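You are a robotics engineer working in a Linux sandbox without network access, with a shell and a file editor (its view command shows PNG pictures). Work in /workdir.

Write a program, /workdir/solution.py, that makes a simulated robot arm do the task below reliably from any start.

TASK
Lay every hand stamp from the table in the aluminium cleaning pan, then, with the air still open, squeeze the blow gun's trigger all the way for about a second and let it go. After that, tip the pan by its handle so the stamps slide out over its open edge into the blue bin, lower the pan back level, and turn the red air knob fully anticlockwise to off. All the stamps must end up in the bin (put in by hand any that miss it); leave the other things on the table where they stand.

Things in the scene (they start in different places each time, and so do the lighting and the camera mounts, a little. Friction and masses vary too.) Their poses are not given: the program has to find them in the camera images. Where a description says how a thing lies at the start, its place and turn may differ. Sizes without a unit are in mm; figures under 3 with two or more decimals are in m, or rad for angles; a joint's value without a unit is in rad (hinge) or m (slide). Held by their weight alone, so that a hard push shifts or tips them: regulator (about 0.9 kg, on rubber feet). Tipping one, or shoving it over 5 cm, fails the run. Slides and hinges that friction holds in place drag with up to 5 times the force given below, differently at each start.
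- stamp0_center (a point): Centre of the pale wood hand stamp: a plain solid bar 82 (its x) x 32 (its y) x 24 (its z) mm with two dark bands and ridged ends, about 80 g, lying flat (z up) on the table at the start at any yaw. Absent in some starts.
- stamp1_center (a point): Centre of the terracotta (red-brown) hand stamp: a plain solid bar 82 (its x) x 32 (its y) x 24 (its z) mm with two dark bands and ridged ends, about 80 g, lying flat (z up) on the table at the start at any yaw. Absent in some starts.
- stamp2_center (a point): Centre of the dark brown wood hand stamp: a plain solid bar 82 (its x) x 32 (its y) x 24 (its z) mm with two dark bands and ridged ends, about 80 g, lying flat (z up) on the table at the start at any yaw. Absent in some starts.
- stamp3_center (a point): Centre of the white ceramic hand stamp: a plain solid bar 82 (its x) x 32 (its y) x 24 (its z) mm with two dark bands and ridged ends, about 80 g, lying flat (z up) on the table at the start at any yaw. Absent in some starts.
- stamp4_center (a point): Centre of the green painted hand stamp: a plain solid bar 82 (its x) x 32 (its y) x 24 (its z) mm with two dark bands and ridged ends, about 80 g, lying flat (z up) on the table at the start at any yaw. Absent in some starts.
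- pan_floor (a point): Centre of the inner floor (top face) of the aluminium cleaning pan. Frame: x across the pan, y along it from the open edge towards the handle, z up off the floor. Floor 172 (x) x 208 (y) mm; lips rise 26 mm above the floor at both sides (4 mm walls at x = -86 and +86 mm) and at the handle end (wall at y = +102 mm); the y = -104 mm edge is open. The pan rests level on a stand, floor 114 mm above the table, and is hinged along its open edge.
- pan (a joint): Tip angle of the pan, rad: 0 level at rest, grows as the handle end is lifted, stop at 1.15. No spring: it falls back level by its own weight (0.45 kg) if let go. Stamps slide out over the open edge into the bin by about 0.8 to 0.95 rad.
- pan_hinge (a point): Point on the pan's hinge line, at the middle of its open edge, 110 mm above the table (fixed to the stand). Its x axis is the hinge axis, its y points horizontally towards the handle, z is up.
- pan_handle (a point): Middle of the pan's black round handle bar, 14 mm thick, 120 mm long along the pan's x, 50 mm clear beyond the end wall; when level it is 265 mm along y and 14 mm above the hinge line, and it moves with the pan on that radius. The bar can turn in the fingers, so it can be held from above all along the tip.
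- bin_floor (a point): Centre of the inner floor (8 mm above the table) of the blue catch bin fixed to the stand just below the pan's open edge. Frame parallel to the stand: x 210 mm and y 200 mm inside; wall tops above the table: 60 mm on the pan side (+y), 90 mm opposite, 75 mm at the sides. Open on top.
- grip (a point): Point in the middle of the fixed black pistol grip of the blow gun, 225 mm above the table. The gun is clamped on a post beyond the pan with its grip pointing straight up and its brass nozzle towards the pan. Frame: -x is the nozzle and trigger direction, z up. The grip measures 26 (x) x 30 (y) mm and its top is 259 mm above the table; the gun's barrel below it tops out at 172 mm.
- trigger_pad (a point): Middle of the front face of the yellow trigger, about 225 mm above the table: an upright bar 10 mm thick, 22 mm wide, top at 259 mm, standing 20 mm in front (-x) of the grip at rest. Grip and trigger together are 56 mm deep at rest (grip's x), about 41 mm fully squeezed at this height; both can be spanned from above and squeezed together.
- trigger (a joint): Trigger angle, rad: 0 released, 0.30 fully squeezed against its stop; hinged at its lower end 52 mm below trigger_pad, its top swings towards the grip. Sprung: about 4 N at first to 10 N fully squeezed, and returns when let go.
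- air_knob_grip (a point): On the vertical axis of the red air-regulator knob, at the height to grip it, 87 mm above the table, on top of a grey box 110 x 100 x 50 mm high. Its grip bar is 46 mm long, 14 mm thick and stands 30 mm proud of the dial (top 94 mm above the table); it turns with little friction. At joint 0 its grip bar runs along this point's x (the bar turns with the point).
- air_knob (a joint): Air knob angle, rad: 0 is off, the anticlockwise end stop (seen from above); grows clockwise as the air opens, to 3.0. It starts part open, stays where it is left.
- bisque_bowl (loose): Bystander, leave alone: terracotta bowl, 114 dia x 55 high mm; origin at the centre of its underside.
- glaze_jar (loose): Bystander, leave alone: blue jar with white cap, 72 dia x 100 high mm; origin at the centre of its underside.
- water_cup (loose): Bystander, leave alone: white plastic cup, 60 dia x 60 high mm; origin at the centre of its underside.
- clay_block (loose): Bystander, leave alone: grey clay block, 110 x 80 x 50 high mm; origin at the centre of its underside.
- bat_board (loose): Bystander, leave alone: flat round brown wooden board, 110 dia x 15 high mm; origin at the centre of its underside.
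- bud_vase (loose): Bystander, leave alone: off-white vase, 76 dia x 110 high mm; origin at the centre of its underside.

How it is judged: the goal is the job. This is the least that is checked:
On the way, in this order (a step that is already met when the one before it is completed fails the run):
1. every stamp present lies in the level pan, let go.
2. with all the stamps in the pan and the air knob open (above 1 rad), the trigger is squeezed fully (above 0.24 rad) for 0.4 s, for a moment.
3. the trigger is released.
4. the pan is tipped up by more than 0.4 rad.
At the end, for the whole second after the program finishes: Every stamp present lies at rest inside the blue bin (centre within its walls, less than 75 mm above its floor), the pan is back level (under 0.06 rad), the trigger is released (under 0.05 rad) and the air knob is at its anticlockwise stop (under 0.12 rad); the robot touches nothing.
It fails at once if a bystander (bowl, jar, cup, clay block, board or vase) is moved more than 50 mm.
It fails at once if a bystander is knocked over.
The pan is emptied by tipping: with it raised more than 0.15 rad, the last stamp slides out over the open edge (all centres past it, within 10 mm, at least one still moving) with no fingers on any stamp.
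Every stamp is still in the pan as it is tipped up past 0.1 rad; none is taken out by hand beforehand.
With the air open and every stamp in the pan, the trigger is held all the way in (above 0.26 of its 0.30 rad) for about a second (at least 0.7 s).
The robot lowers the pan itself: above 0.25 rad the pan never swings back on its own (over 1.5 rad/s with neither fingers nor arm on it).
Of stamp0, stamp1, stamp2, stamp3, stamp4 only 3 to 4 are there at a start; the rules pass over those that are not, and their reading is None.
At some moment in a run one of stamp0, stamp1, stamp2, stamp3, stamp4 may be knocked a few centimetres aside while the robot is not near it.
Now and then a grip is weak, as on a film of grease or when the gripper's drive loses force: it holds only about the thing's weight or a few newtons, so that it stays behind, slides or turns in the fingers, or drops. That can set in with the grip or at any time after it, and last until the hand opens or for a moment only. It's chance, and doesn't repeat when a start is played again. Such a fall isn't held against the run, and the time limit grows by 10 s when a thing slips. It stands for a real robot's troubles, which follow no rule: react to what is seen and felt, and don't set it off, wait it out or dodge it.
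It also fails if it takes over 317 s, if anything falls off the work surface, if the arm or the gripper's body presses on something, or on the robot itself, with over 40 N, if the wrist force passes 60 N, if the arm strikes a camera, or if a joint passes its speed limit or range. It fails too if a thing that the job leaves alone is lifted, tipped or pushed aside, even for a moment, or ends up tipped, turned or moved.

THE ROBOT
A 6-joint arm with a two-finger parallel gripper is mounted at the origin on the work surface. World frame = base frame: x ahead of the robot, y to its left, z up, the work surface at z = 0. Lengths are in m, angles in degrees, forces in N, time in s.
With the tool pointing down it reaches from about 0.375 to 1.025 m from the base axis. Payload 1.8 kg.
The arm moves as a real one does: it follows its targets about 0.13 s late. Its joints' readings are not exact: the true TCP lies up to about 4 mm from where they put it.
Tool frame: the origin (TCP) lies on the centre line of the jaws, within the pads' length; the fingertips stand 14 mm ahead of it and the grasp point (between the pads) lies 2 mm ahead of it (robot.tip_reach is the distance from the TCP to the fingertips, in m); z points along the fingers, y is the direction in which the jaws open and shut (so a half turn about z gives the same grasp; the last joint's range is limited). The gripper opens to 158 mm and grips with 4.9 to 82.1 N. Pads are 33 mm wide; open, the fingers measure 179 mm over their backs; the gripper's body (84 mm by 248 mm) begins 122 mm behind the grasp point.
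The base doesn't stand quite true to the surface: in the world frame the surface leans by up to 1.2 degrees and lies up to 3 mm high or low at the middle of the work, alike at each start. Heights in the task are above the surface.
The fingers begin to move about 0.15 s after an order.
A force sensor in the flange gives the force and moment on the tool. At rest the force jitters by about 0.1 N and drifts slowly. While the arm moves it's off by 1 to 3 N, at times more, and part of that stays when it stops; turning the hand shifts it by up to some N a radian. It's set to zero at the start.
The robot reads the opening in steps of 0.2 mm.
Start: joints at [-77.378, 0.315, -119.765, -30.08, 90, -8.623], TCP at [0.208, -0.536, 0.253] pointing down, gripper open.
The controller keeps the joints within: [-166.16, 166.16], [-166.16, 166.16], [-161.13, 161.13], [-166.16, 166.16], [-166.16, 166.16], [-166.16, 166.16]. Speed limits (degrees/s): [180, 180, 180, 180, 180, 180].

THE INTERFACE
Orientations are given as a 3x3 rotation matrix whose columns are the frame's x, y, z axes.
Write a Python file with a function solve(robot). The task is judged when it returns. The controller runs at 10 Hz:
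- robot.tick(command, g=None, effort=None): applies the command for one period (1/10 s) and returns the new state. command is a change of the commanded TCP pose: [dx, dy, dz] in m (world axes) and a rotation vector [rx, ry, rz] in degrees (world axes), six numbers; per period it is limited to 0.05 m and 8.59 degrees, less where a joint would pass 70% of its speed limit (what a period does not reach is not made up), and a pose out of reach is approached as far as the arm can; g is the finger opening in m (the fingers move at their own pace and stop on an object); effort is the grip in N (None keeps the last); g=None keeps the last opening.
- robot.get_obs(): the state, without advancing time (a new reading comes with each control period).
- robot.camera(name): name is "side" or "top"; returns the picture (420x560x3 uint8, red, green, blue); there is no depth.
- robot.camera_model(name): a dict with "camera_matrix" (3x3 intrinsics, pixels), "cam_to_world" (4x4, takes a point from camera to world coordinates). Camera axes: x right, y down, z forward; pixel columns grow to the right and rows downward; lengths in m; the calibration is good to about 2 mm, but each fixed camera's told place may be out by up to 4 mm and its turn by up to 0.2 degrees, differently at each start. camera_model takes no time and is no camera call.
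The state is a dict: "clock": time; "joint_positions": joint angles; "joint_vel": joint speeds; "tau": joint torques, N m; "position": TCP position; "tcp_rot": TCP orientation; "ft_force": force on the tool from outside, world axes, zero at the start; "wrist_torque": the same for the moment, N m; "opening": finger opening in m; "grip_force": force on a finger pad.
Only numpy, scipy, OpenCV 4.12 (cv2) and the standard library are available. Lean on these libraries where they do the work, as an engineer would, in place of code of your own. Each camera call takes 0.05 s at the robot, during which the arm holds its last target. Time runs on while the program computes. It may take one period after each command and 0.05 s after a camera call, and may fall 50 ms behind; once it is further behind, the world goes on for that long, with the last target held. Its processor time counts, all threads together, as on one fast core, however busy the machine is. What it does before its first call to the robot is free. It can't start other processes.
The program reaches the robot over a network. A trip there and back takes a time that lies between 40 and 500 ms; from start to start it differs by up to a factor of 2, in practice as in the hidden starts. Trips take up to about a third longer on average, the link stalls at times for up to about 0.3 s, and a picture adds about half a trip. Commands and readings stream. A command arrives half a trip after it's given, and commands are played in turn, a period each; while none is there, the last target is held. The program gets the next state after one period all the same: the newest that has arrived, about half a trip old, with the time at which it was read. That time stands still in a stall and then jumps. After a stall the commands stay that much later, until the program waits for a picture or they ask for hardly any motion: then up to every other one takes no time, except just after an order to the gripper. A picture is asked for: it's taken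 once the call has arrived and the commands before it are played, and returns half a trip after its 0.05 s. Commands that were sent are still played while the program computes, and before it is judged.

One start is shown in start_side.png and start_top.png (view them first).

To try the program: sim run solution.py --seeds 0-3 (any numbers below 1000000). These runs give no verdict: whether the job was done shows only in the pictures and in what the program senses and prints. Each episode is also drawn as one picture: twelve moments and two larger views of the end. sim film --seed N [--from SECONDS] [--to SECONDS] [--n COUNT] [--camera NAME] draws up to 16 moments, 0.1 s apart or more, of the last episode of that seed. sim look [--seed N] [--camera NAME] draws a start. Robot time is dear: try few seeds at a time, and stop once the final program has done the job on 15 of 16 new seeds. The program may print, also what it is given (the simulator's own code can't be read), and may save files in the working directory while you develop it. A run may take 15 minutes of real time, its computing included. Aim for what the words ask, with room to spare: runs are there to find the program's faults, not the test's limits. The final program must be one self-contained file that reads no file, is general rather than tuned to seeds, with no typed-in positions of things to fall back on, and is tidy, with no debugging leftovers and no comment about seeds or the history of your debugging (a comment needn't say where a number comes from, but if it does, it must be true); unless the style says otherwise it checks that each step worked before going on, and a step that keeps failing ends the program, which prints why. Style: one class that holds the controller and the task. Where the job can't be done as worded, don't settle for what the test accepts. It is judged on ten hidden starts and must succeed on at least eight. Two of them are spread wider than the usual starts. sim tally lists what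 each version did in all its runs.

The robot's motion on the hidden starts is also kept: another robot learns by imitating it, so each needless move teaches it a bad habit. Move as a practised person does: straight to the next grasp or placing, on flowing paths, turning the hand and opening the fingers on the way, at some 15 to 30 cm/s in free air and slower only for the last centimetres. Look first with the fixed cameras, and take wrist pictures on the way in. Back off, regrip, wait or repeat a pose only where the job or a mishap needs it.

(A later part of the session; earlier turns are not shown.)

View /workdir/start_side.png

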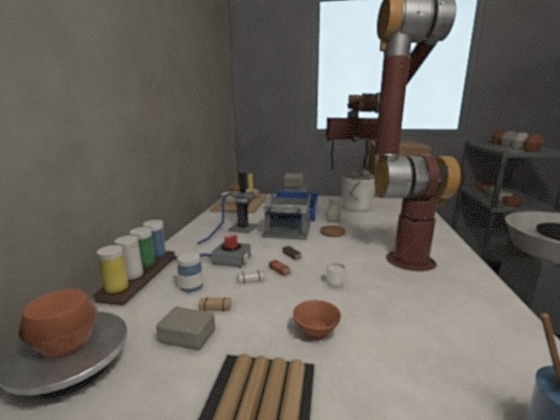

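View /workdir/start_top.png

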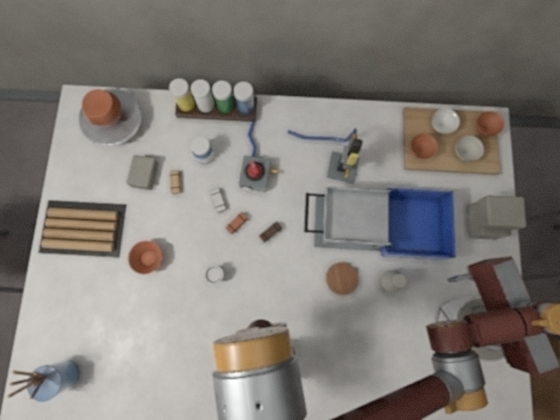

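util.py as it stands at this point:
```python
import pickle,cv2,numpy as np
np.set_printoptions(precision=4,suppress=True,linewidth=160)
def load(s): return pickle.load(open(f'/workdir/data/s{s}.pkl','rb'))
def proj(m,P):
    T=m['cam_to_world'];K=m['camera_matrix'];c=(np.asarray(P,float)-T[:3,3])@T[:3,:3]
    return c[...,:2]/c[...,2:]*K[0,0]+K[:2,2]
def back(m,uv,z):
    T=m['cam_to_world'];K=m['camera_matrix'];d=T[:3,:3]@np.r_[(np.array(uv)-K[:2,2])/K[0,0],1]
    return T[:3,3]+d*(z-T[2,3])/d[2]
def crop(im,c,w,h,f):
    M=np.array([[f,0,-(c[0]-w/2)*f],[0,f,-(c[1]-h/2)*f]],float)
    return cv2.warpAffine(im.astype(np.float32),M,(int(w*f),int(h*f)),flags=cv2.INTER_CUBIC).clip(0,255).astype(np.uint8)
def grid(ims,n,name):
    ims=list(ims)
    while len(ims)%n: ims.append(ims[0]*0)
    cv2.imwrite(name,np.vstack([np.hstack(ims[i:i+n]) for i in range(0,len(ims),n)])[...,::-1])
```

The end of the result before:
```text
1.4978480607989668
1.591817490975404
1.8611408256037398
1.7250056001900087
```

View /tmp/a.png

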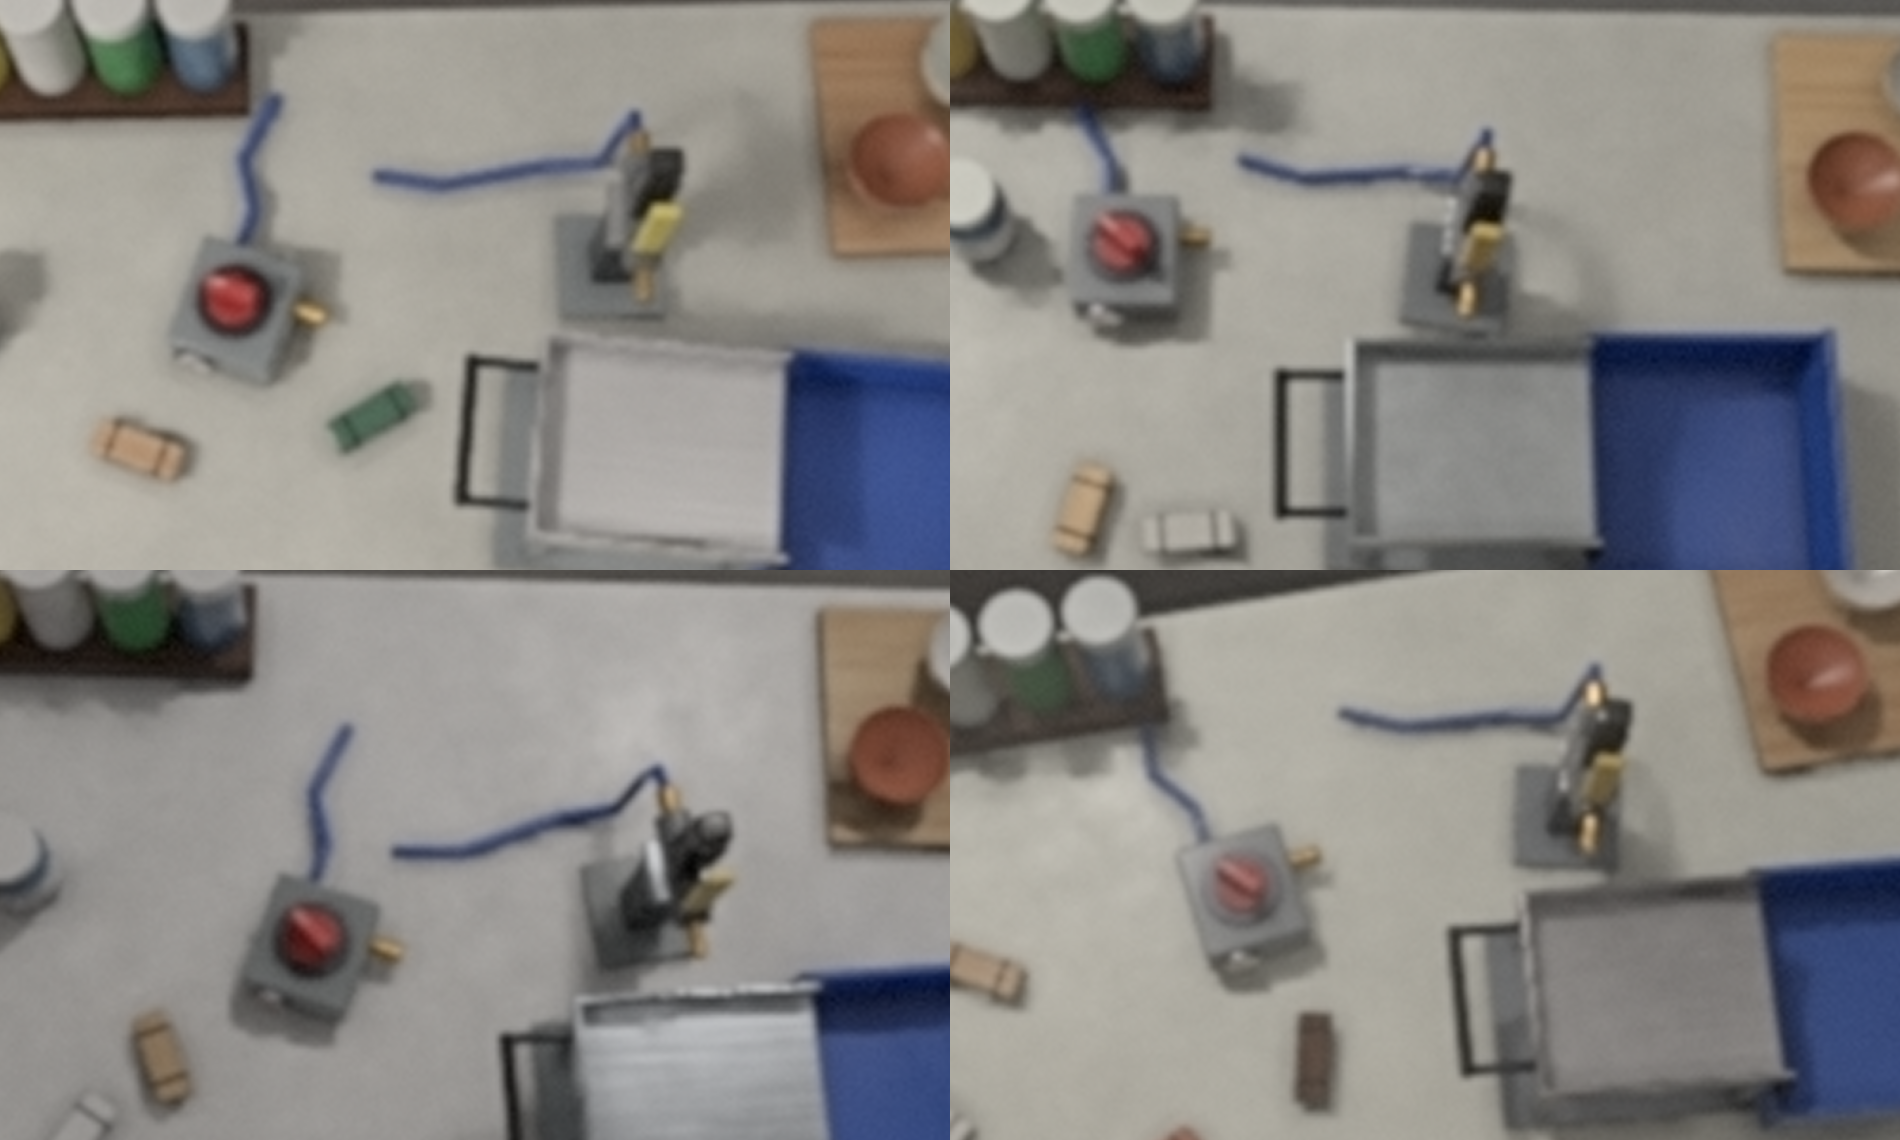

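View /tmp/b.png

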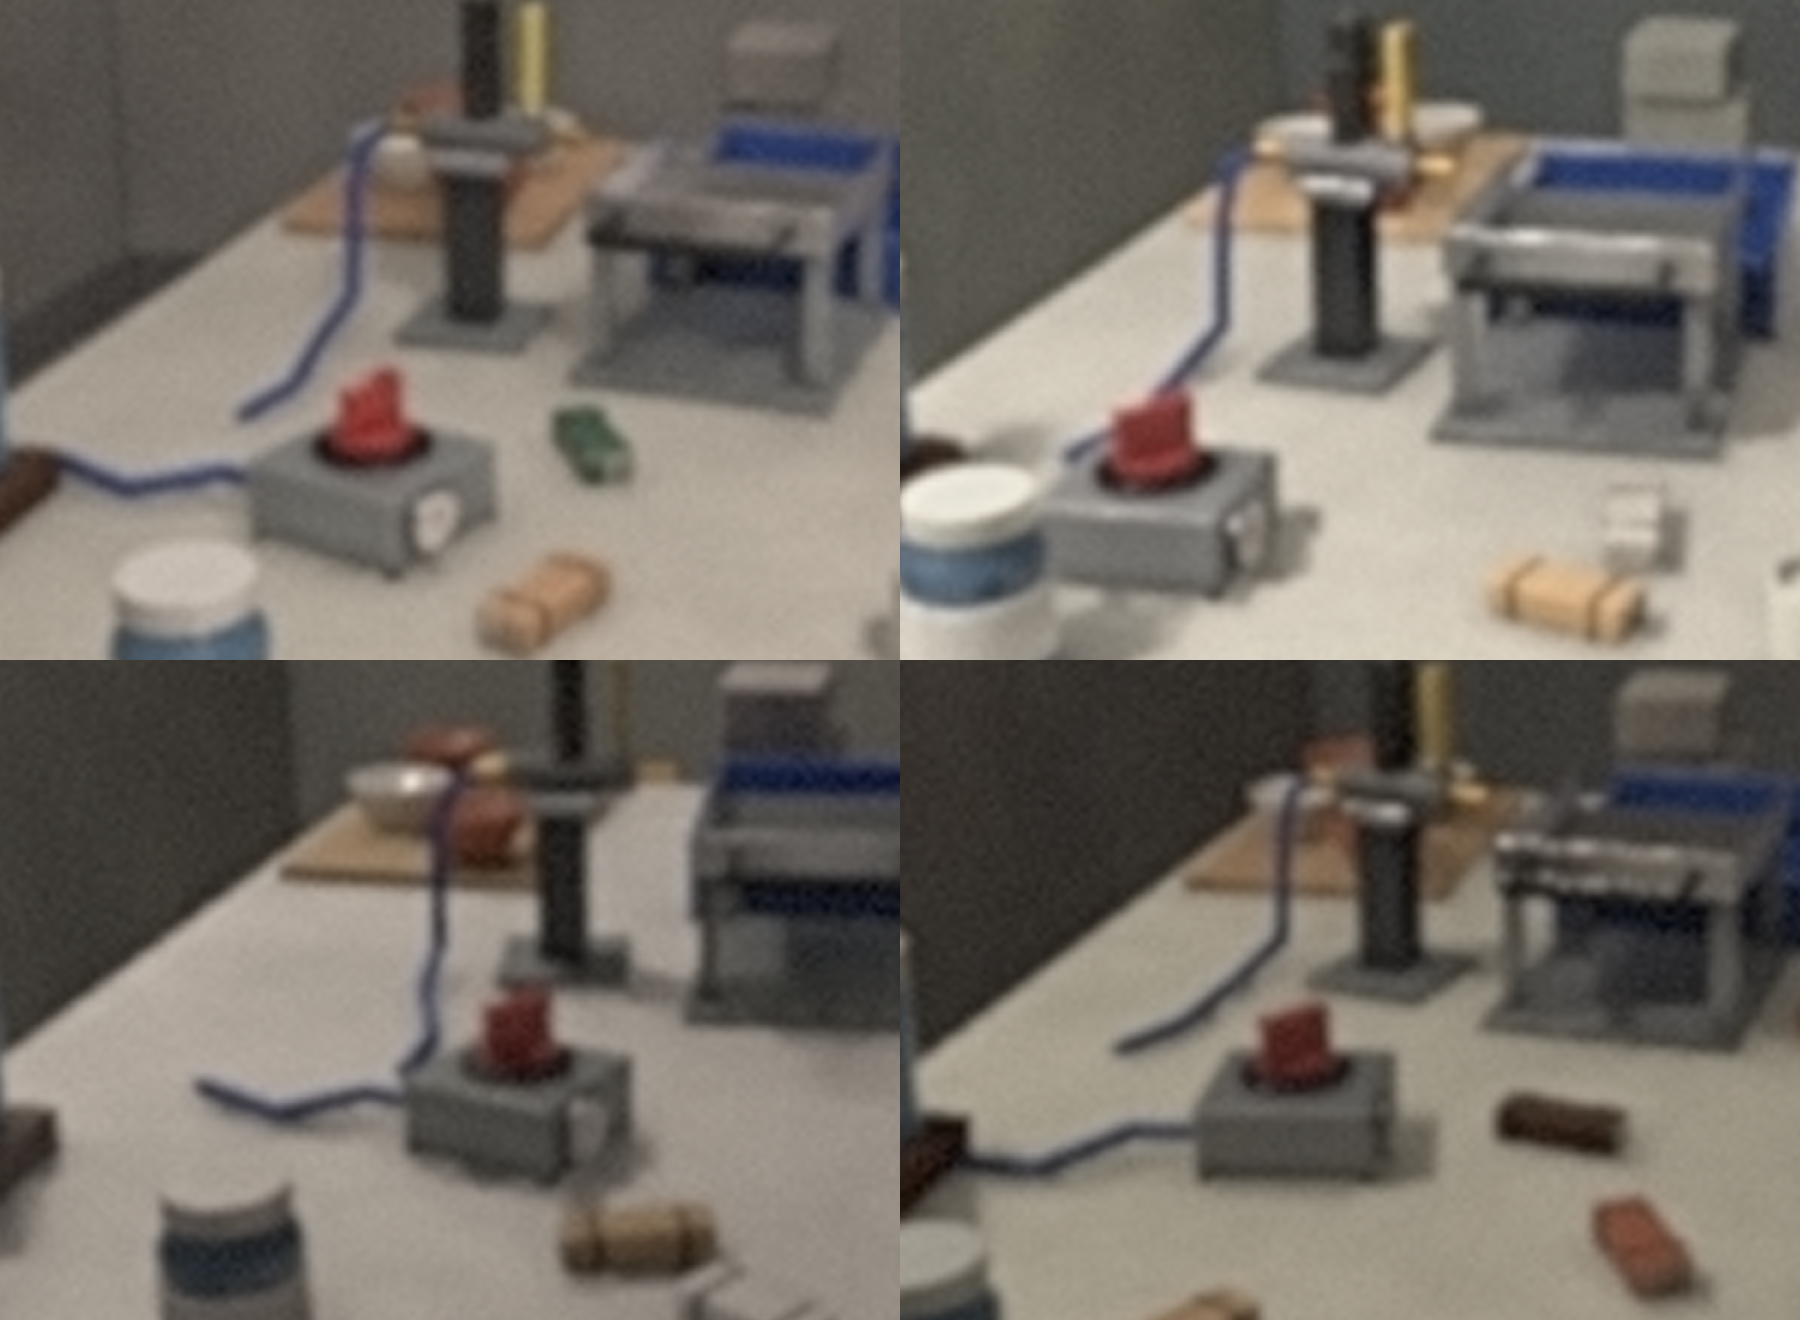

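```bash
cd /workdir; cat >> util.py <<'E'
def rect(im,m,z,x0,x1,y0,y1,res):
    xs=np.arange(x1,x0,-res);ys=np.arange(y1,y0,-res)
    X,Y=np.meshgrid(xs,ys,indexing='ij');uv=proj(m,np.stack([X,Y,X*0+z],-1)).astype(np.float32)
    return cv2.remap(im.astype(np.float32),uv[...,0],uv[...,1],cv2.INTER_CUBIC).clip(0,255).astype(np.uint8)
E
python3 - <<'E'
from util import *
a=[];b=[]
for s in (13,15,18,25,29,31):
    d=load(s)
    t=np.mean(d['top'],0); sd=np.mean(d['side'],0)
    a.append(rect(t,d['top_m'],.024,.25,.85,-.1,.6,.0011))
    b.append(crop(sd,proj(d['side_m'],[.52,0.27,.03]),210,130,3))
grid(a,3,'/tmp/a.png');grid(b,3,'/tmp/b.png')
E
```

View /tmp/a.png

View /tmp/b.png

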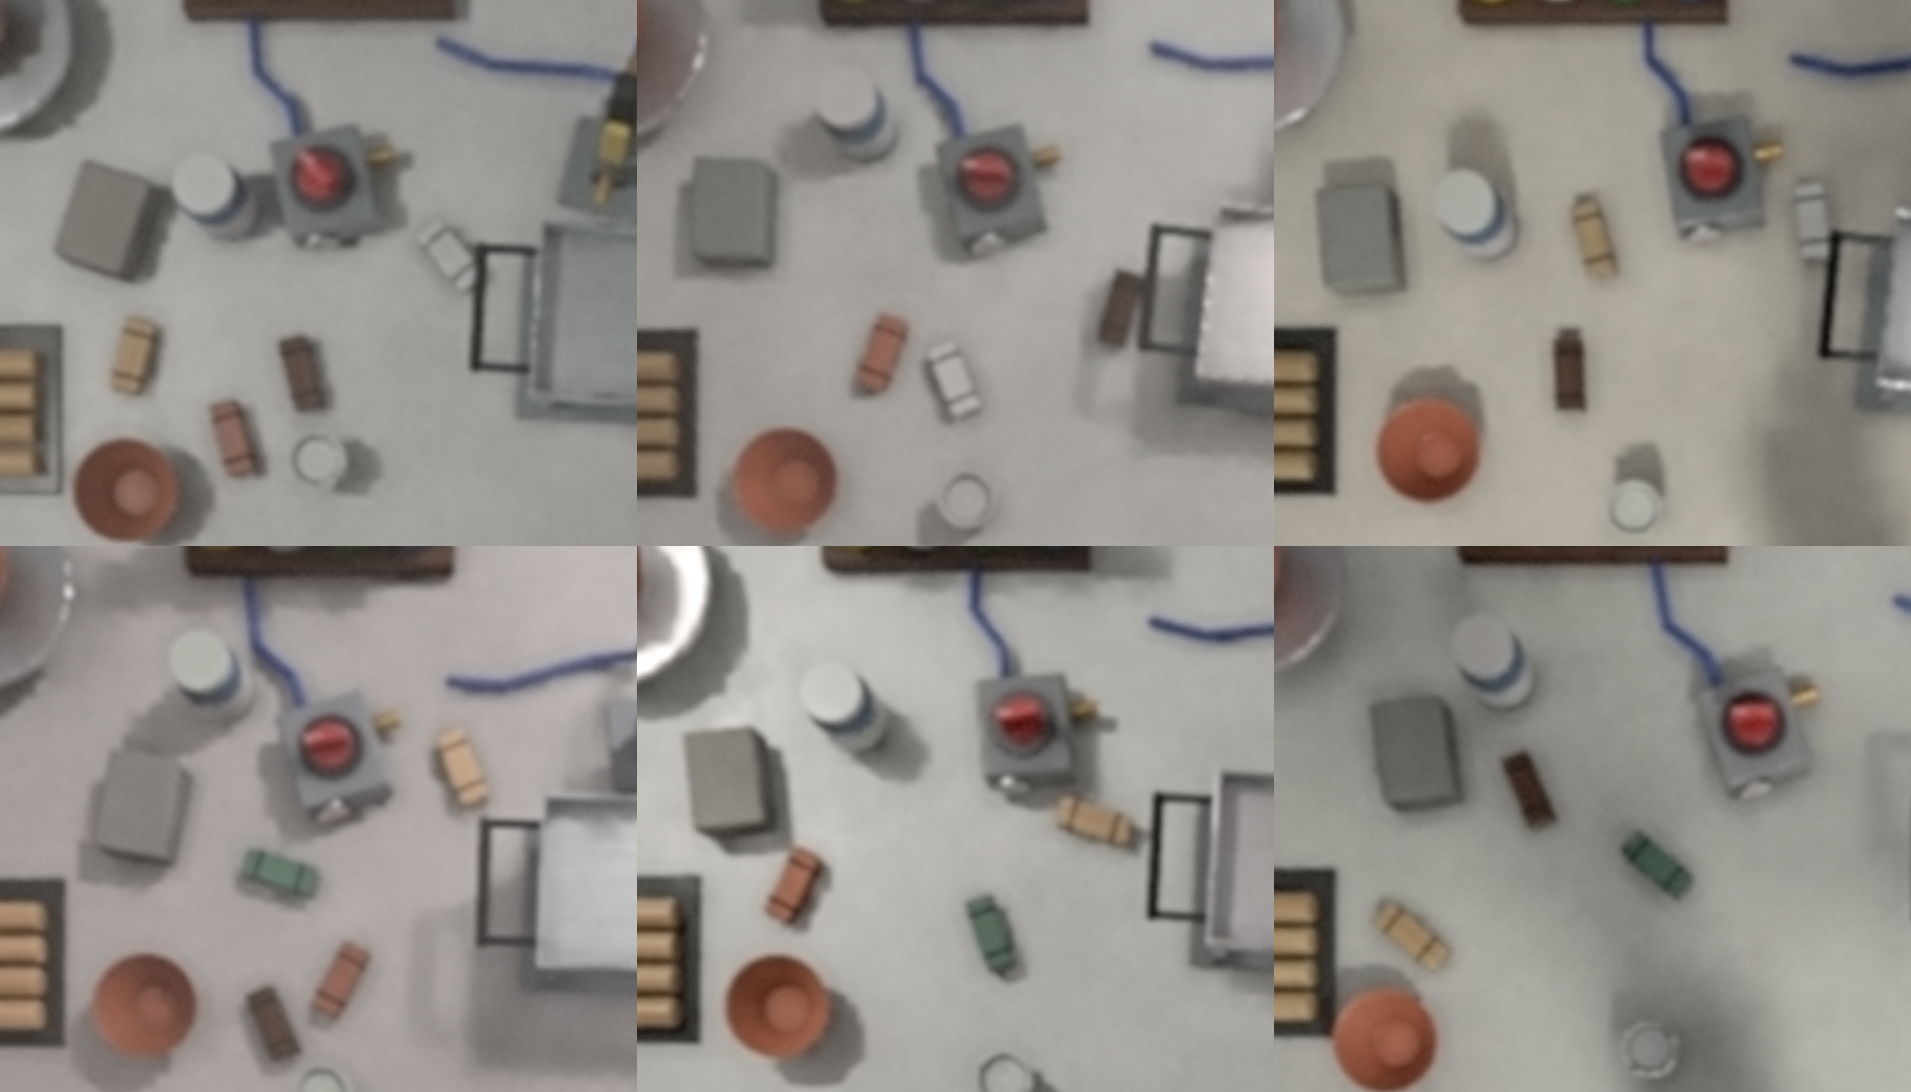

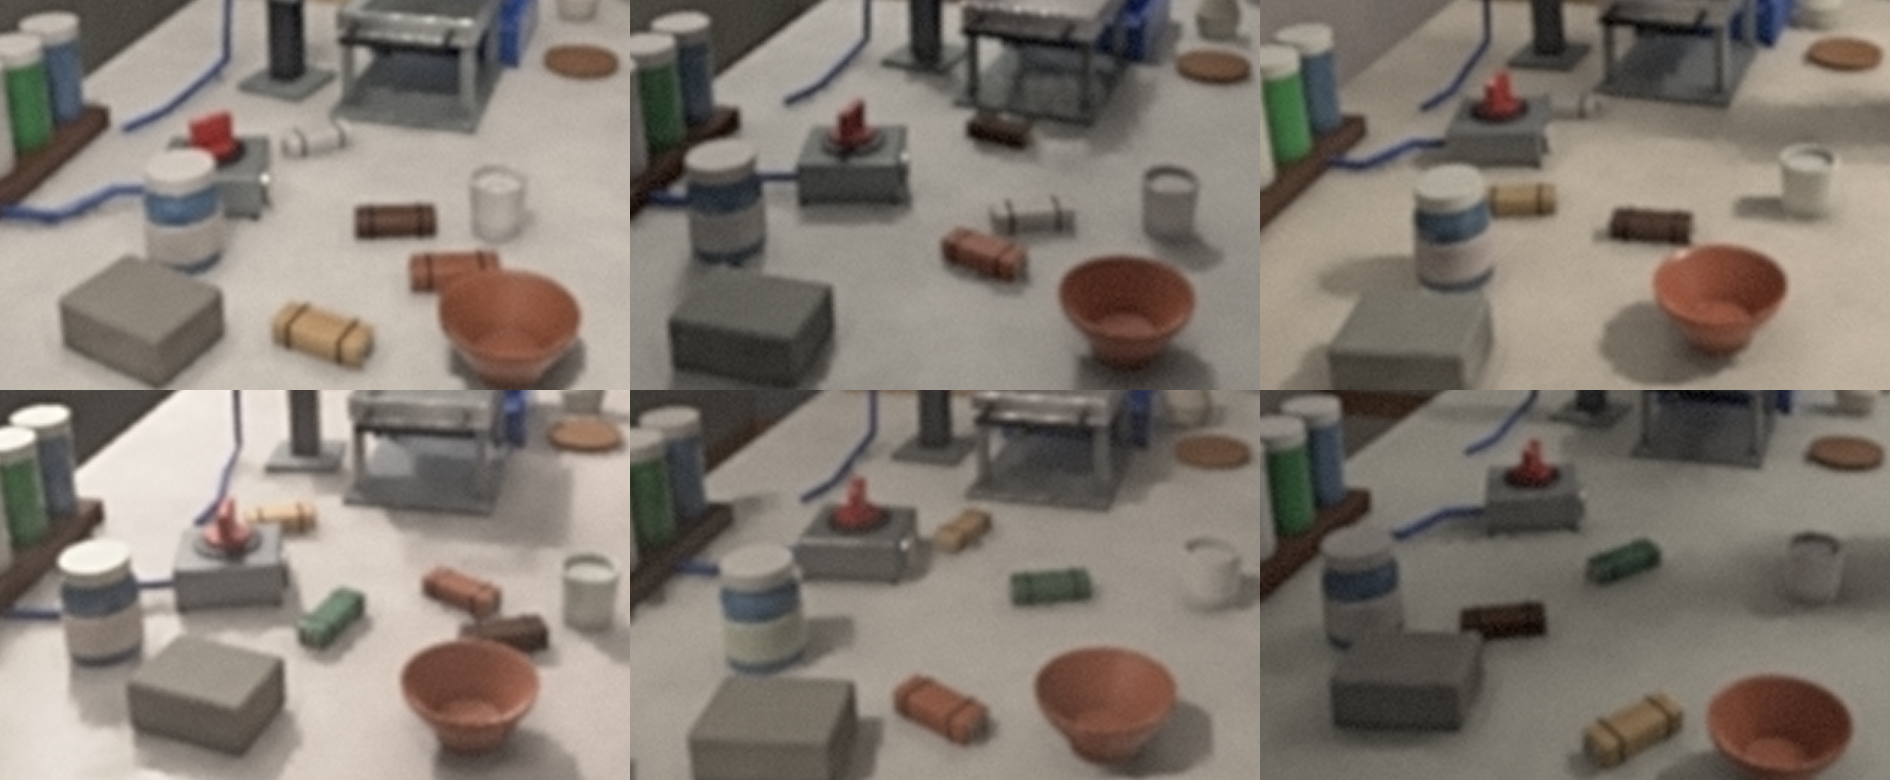

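```bash
cd /workdir; python3 - <<'E'
from util import *
d=load(0)
a=rect(np.mean(d['top'],0),d['top_m'],0,.1,1.0,-.8,.8,.001)
for x in np.arange(.1,1,.1):
    cv2.line(a,(0,int((1-x)*1000)),(1600,int((1-x)*1000)),(255,0,0),1);cv2.putText(a,'%.1f'%x,(0,int((1-x)*1000)),0,.6,(255,255,0),2)
for y in np.arange(-.7,.8,.1):
    cv2.line(a,(int((.8-y)*1000),0),(int((.8-y)*1000),900),(255,0,0),1);cv2.putText(a,'%.1f'%y,(int((.8-y)*1000),20),0,.6,(255,255,0),2)
grid([a],1,'/tmp/a.png')
E
```

View /tmp/a.png

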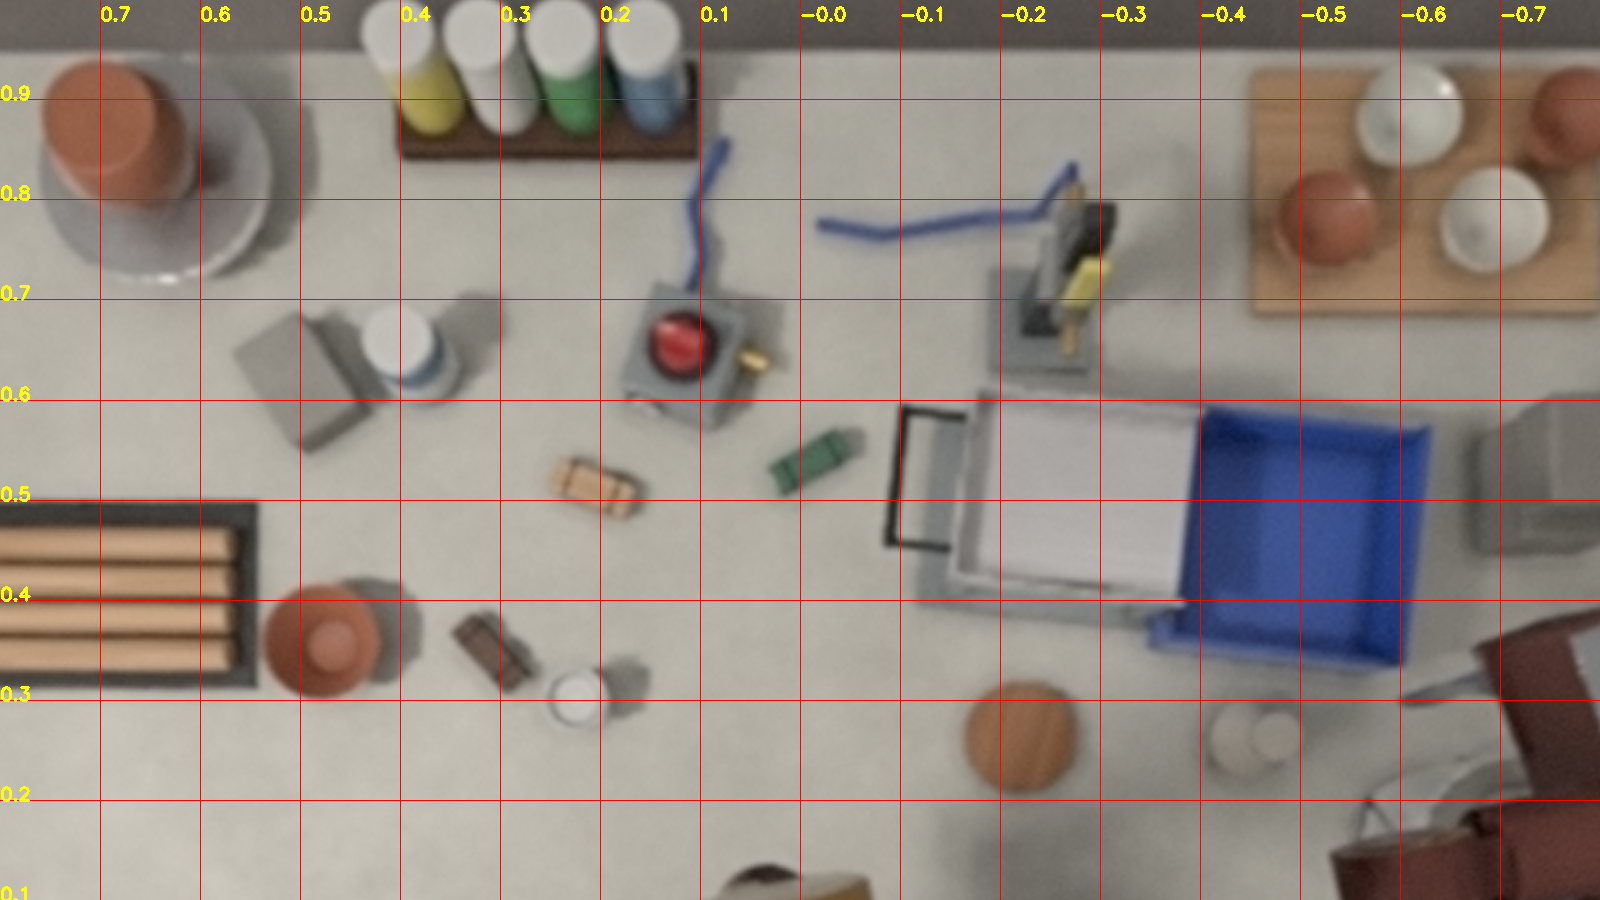

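```bash
cd /workdir; cat > probe.py <<'E'
import numpy as np, pickle
from scipy.spatial.transform import Rotation as Ro
def solve(robot):
    o=robot.get_obs(); S={'p':o['position'].copy(),'R':o['tcp_rot'].copy()}; log=[]; pics=[]
    def tick(p,R,g=None,e=None):
        o=robot.tick(np.r_[p-S['p'],Ro.from_matrix(R@S['R'].T).as_rotvec(degrees=True)],g,e); S['p']=p.copy();S['R']=R; log.append((p.copy(),R,g,o)); return o
    def Rz(y): return Ro.from_euler('z',y,degrees=True).as_matrix()@np.diag([1,-1,-1.])
    def mv(p,y,g=None,v=.25):
        p=np.array(p,float);p0=S['p'];R0=S['R'];rv=Ro.from_matrix(Rz(y)@R0.T).as_rotvec()
        n=int(max(np.linalg.norm(p-p0)/v*15,np.linalg.norm(rv)*15,4))
        for i in range(1,n+1):
            s=i/n;s=s*s*(3-2*s);tick(p0+s*(p-p0),Ro.from_rotvec(rv*s).as_matrix()@R0,g)
    def hold(n,g=None,e=None):
        for i in range(n): o=tick(S['p'],S['R'],g,e)
        return o
    def pic():
        pics.append((robot.camera('top'),robot.camera('side'),robot.get_obs()))
    def probe(x,y,z,yaw=-90,up=.2):
        mv([x,y,up],yaw);mv([x,y,z+.014+.014],yaw);f0=hold(5)['ft_force']
        for i in range(40):
            o=tick(S['p']-[0,0,.0008],S['R'])
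            if o['ft_force'][2]-f0[2]>2:break
        o=hold(4);print(S['p'].round(4),o['position'].round(4),(o['ft_force']-f0).round(1),len(log));pic()
        mv([x,y,up],yaw)
    hold(8,.01);probe(.46,-.48,.008,up=.25);probe(.47,-.25,.114,up=.25);probe(.40,.08,0,up=.25);probe(.68,0.0,0)
    probe(.72,.25,0);probe(.47,.36,0);probe(.2,.5,0,-20)
    mv([.4,.45,.25],-90);hold(8,.06);pic();hold(8,.032);hold(8,.158);pic();mv([.4,.45,.25],0,.06);hold(4);pic()
    pickle.dump((log,pics,robot.camera_model('top'),robot.camera_model('side')),open('/workdir/probe.pkl','wb'))
E
sim run probe.py --seeds 0; python3 - <<'E'
from util import *
from scipy.spatial.transform import Rotation as Ro
log,pics,mt,ms=pickle.load(open('probe.pkl','rb'))
for i,(p,R,g,o) in enumerate(log):
    if i<150 or i>len(log)-55: print(i,round(o['clock'],2),p,((o['position']-p)*1e3).round(1),Ro.from_matrix(o['tcp_rot']@R.T).as_rotvec(degrees=True).round(1),g,round(o['opening'],4),o['ft_force'].round(1),o['wrist_torque'][2].round(3))
grid([p[0] for p in pics[:9]],3,'/tmp/a.png')
grid([crop(p[1],proj(ms,p[2]['position']+[0,0,.07]),200,200,3) for p in pics[4:]],3,'/tmp/b.png')
E
```

View /tmp/a.png

View /tmp/b.png

```text
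seed 0: stopped at 20.36 s: the force at the wrist passed 60 N (20.36 s)
  peaks (forces smoothed over 0.04 s; joint_speed as a share of its limit): {'wrist_N': 60.27, 'joint_speed': 0.37}
  printed:
    [ 0.46 -0.48  0.02] [ 0.4618 -0.4833  0.0271] [-4.1  6.3 14.3] 64
    [ 0.47   -0.25    0.1252] [ 0.471  -0.2521  0.1313] [-13.5  11.2  24.2] 126
seed 0 drawn, picture: /workdir/pics/film_33_0.png
1 run
Traceback (most recent call last):
  File "<stdin>", line 3, in <module>
FileNotFoundError: [Errno 2] No such file or directory: 'probe.pkl'
```

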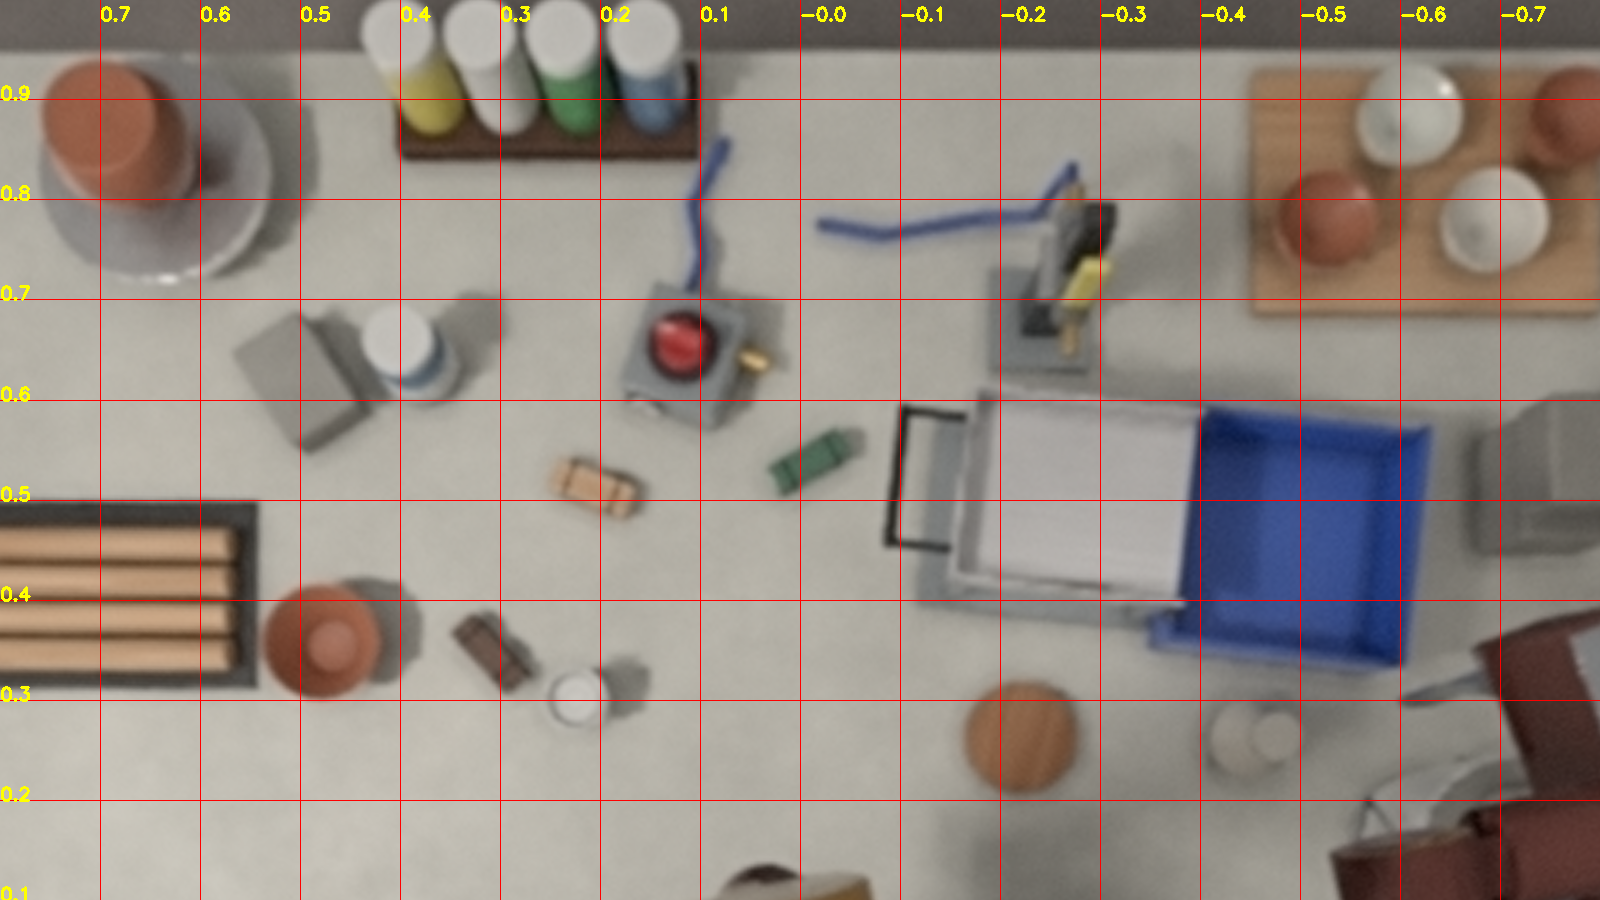

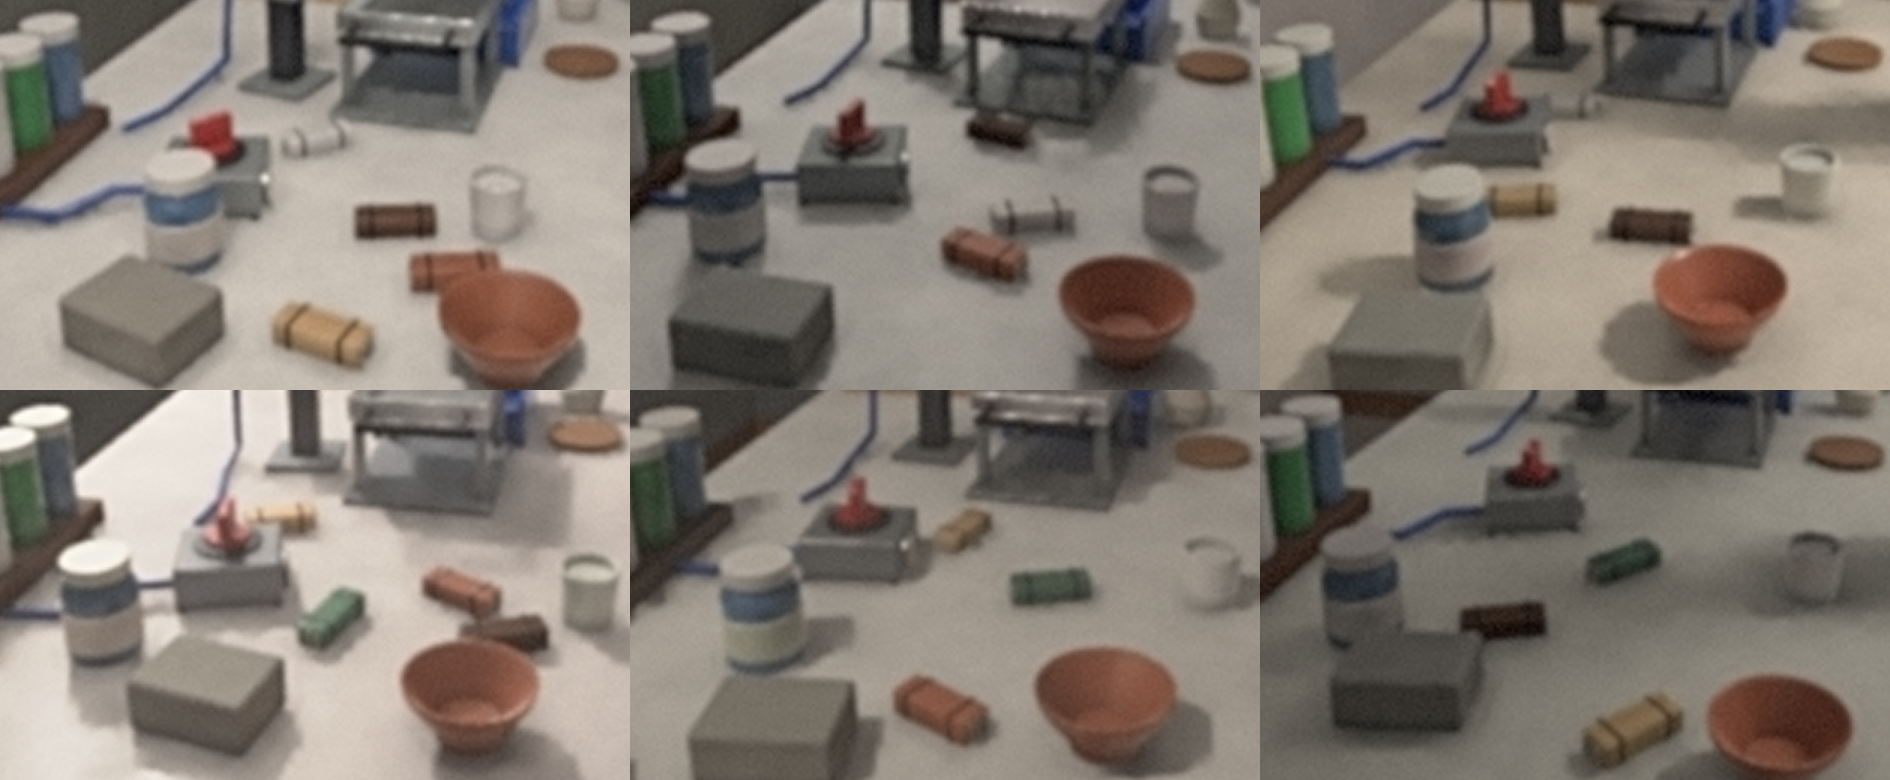

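View /workdir/pics/film_33_0.png

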